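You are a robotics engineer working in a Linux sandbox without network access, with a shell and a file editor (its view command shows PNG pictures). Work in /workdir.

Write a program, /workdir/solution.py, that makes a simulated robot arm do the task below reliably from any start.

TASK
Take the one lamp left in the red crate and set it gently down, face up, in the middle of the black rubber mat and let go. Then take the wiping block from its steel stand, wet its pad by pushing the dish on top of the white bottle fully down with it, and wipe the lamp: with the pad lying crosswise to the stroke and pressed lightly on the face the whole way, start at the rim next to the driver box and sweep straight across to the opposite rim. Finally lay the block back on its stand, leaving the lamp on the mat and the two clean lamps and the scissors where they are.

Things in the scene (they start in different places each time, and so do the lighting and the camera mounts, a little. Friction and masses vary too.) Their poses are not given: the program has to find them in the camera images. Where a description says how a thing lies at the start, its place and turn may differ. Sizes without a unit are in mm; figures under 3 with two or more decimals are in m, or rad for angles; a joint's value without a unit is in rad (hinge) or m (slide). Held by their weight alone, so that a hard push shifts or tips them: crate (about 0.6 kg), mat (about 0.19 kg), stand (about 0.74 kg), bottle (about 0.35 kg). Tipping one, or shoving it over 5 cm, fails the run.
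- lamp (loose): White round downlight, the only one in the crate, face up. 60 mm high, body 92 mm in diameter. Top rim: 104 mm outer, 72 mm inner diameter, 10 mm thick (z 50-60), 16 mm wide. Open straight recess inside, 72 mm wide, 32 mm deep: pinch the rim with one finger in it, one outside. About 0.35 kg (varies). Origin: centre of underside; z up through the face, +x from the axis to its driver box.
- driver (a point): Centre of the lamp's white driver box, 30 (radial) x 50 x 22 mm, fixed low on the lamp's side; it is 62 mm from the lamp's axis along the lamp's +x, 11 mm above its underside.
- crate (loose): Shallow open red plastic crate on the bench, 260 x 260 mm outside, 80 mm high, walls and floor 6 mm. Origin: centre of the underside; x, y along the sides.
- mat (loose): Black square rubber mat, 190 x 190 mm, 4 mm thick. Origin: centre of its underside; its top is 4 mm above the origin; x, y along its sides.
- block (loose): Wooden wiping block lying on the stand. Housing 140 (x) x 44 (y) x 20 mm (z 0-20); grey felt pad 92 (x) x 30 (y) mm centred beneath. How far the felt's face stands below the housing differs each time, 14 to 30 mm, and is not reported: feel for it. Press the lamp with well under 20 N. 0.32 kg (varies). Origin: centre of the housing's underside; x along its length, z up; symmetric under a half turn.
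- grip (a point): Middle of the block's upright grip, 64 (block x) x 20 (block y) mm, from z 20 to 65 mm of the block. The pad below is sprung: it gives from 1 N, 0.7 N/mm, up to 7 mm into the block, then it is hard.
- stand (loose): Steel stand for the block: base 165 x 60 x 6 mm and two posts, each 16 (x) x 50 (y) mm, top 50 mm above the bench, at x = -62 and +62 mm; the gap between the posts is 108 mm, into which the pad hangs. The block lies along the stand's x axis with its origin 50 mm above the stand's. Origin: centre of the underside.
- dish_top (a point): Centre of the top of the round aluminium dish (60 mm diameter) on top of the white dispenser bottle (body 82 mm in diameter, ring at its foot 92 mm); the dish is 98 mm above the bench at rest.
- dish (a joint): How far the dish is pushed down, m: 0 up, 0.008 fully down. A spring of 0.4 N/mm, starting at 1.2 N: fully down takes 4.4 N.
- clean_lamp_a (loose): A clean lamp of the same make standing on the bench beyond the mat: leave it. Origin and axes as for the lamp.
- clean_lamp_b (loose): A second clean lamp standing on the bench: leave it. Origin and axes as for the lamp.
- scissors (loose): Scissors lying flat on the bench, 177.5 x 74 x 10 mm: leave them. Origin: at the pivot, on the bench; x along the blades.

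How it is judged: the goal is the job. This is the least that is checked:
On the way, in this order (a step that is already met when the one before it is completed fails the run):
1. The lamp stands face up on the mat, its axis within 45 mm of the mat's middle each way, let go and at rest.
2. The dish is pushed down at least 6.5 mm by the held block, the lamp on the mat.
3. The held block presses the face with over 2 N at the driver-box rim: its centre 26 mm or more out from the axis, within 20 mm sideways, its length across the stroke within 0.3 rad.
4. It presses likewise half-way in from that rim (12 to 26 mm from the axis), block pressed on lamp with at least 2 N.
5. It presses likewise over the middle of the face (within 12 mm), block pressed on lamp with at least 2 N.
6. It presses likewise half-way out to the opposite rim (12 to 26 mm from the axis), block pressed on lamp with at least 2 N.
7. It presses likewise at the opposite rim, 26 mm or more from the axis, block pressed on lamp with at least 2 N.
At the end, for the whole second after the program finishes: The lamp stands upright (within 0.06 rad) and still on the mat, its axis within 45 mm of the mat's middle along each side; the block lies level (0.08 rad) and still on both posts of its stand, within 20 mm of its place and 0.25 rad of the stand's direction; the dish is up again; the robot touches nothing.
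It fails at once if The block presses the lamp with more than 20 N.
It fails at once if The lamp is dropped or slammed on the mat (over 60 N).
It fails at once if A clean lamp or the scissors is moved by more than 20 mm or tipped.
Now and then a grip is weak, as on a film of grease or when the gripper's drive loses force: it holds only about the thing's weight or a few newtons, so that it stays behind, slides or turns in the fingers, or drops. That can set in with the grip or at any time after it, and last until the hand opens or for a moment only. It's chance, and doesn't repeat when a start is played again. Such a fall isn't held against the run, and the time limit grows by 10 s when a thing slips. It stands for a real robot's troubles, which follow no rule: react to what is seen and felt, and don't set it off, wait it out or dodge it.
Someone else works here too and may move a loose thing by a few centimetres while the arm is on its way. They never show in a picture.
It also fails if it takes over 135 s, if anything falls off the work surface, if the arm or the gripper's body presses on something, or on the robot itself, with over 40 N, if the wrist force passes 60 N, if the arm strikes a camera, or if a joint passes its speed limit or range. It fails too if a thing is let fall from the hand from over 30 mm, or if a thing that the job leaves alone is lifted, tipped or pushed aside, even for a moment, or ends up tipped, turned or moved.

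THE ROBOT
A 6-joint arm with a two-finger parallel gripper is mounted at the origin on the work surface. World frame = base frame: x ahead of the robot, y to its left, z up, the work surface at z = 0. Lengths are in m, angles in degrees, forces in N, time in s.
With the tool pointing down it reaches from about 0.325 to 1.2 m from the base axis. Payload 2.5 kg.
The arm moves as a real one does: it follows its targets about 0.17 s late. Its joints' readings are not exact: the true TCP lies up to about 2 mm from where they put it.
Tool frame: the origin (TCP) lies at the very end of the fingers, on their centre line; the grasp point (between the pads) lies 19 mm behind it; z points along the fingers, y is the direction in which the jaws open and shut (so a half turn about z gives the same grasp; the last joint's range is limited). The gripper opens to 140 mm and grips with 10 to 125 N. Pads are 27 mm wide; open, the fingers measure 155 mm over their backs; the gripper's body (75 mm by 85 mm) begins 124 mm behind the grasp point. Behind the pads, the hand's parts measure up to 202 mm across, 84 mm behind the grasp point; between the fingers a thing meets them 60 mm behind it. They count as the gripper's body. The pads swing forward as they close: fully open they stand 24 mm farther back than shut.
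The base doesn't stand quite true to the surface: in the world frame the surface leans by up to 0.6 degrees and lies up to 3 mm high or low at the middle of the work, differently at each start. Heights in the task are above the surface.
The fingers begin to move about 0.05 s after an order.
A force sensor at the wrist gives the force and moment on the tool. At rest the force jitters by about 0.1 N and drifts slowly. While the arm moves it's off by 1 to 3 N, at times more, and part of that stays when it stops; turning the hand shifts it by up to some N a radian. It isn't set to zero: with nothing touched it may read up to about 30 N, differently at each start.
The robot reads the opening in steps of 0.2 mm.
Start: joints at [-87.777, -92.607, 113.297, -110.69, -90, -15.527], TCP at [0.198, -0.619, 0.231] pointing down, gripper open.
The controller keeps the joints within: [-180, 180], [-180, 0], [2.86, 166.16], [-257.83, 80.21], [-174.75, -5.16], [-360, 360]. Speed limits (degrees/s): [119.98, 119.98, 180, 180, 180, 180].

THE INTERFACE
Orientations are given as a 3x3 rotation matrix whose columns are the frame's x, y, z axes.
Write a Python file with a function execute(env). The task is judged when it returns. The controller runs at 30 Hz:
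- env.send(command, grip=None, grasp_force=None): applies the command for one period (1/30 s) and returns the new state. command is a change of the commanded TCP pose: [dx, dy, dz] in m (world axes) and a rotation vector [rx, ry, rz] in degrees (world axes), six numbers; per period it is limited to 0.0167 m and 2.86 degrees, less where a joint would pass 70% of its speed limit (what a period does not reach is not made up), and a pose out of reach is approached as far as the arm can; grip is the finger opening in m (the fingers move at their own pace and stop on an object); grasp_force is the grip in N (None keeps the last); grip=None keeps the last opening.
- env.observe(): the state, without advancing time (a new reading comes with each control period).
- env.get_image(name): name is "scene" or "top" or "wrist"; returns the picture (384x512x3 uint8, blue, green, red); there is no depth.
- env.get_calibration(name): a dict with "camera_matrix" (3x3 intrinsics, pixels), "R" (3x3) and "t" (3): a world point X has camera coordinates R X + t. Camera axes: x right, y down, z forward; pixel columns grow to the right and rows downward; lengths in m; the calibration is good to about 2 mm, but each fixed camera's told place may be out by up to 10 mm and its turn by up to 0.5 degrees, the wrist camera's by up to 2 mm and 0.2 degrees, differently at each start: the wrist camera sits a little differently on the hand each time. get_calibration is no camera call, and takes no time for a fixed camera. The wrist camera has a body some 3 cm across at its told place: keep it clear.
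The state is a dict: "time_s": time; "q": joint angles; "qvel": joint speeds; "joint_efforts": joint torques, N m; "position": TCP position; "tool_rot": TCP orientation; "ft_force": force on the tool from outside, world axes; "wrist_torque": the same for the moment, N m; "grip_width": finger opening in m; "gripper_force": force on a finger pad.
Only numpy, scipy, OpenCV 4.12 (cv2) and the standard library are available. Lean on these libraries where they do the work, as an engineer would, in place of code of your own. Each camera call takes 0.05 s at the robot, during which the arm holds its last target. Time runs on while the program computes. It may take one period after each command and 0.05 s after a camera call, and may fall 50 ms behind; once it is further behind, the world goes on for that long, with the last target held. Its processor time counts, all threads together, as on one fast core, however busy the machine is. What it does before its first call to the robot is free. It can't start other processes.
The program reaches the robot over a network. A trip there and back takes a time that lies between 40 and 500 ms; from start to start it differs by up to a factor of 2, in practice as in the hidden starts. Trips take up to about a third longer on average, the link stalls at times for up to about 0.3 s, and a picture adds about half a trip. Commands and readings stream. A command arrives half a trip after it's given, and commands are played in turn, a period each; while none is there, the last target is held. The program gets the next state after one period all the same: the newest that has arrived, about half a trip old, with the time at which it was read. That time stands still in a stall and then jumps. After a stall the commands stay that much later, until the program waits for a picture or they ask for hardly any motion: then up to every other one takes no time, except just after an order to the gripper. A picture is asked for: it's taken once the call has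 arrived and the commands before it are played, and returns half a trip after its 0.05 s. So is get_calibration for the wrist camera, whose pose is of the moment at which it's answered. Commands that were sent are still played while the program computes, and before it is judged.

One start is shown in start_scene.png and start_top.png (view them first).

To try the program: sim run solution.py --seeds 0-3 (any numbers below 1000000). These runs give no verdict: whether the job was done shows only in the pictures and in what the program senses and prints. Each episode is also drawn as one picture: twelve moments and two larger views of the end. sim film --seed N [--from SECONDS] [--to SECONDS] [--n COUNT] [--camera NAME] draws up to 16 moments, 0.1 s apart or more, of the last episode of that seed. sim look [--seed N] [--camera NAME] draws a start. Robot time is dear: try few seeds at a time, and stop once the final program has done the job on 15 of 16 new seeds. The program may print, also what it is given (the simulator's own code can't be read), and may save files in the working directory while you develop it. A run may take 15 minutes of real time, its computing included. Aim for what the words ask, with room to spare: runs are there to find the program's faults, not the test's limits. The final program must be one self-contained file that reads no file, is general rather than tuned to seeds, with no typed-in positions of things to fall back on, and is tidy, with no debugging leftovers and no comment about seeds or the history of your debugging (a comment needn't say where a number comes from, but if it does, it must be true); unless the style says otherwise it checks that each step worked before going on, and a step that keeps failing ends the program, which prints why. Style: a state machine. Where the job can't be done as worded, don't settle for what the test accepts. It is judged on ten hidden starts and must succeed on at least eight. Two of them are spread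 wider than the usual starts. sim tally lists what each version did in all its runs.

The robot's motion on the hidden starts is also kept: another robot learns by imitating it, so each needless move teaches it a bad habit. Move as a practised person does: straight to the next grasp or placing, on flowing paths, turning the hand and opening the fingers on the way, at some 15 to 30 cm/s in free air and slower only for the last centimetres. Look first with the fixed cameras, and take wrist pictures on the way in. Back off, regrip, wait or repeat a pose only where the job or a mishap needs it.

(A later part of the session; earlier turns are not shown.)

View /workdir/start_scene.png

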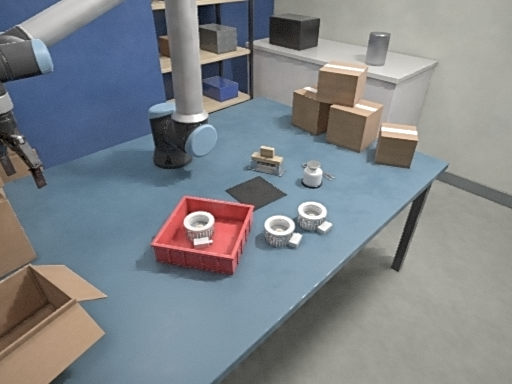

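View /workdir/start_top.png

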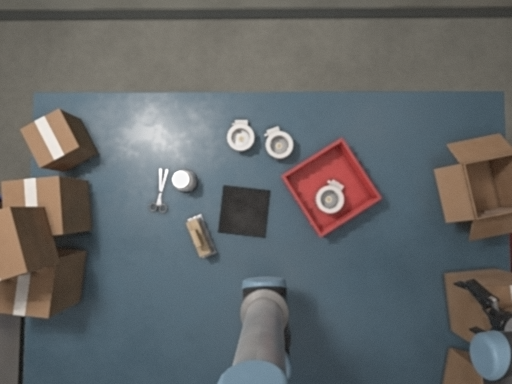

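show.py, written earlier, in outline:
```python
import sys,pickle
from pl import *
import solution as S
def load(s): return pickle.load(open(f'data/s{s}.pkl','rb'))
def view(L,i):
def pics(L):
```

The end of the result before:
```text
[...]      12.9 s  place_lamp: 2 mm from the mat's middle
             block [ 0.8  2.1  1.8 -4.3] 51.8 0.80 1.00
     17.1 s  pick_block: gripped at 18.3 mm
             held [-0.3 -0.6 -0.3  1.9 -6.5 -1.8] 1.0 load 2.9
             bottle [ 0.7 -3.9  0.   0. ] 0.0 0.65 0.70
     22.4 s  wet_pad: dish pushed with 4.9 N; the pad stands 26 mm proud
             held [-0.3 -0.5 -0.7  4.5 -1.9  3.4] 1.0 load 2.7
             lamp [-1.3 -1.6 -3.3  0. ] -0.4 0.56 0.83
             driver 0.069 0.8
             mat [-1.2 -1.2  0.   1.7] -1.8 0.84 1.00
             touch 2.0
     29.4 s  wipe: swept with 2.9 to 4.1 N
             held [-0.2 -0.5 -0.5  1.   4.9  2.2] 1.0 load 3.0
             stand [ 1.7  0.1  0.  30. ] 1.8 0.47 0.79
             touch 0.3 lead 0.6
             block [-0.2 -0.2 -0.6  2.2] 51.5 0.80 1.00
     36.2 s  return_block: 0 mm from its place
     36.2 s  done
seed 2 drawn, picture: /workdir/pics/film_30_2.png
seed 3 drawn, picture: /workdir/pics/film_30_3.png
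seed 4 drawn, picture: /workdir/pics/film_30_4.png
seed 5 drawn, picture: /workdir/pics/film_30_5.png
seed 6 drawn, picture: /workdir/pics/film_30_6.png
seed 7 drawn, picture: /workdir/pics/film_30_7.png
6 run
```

```bash
cd /workdir; python3 - <<'E'
from show import *
def one(s,i):
    I=pics(load(s));return I[i//4*384:i//4*384+384,i%4*512:i%4*512+512]
cv2.imwrite('a.png',np.vstack([np.hstack([one(s,1) for s in(2,3,4,5)]),np.hstack([one(5,6),one(5,7),one(3,6),one(3,5)]),np.hstack([one(s,7) for s in(3,4,6,7)])]))
cv2.imwrite('b.png',np.hstack([traces(load(2),4.5,8.5)[:,:],])[:,:]);cv2.imwrite('c.png',traces(load(3)))
for s,tt in((2,13.0),(3,8.3)):
    L=load(s);mat=[p for j,n,p0,p,sc in L['loc'] if n==['MAT'] and j==0][0]
    for c,g,st in L['log']:
        if abs(st['time_s']-tt)<.06: print(s,st['time_s'],st['position'],st['position']-mat[:3])
    print([round(p[2]['time_s'],1) for p in L['pics']])
E
```

View /workdir/a.png

View /workdir/b.png

View /workdir/c.png

```text
2 12.9667 [ 0.53402741 -0.15312865  0.15288997] [ 0.0191524  -0.11813055  0.15288997]
2 13.0 [ 0.53345483 -0.14485651  0.15363615] [ 0.01857982 -0.10985841  0.15363615]
2 13.0333 [ 0.53287871 -0.13662019  0.1543724 ] [ 0.0180037  -0.10162209  0.1543724 ]
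[0.7, 4.2, 8.7, 13.9, 16.8, 19.2, 23.5, 29.0, 36.5, 41.2]
3 8.2417 [ 0.46968925 -0.13676184  0.13684633] [ 0.05519142 -0.25838207  0.13684633]
3 8.275 [ 0.46837375 -0.12852338  0.13658287] [ 0.05387592 -0.25014361  0.13658287]
3 8.3083 [ 0.46709777 -0.12030825  0.13633447] [ 0.05259993 -0.24192848  0.13633447]
3 8.3417 [ 0.46579876 -0.11209956  0.13608325] [ 0.05130093 -0.23371979  0.13608325]
[0.8, 4.2, 9.9, 15.3, 18.1, 23.0, 28.6, 36.3, 41.4]
```

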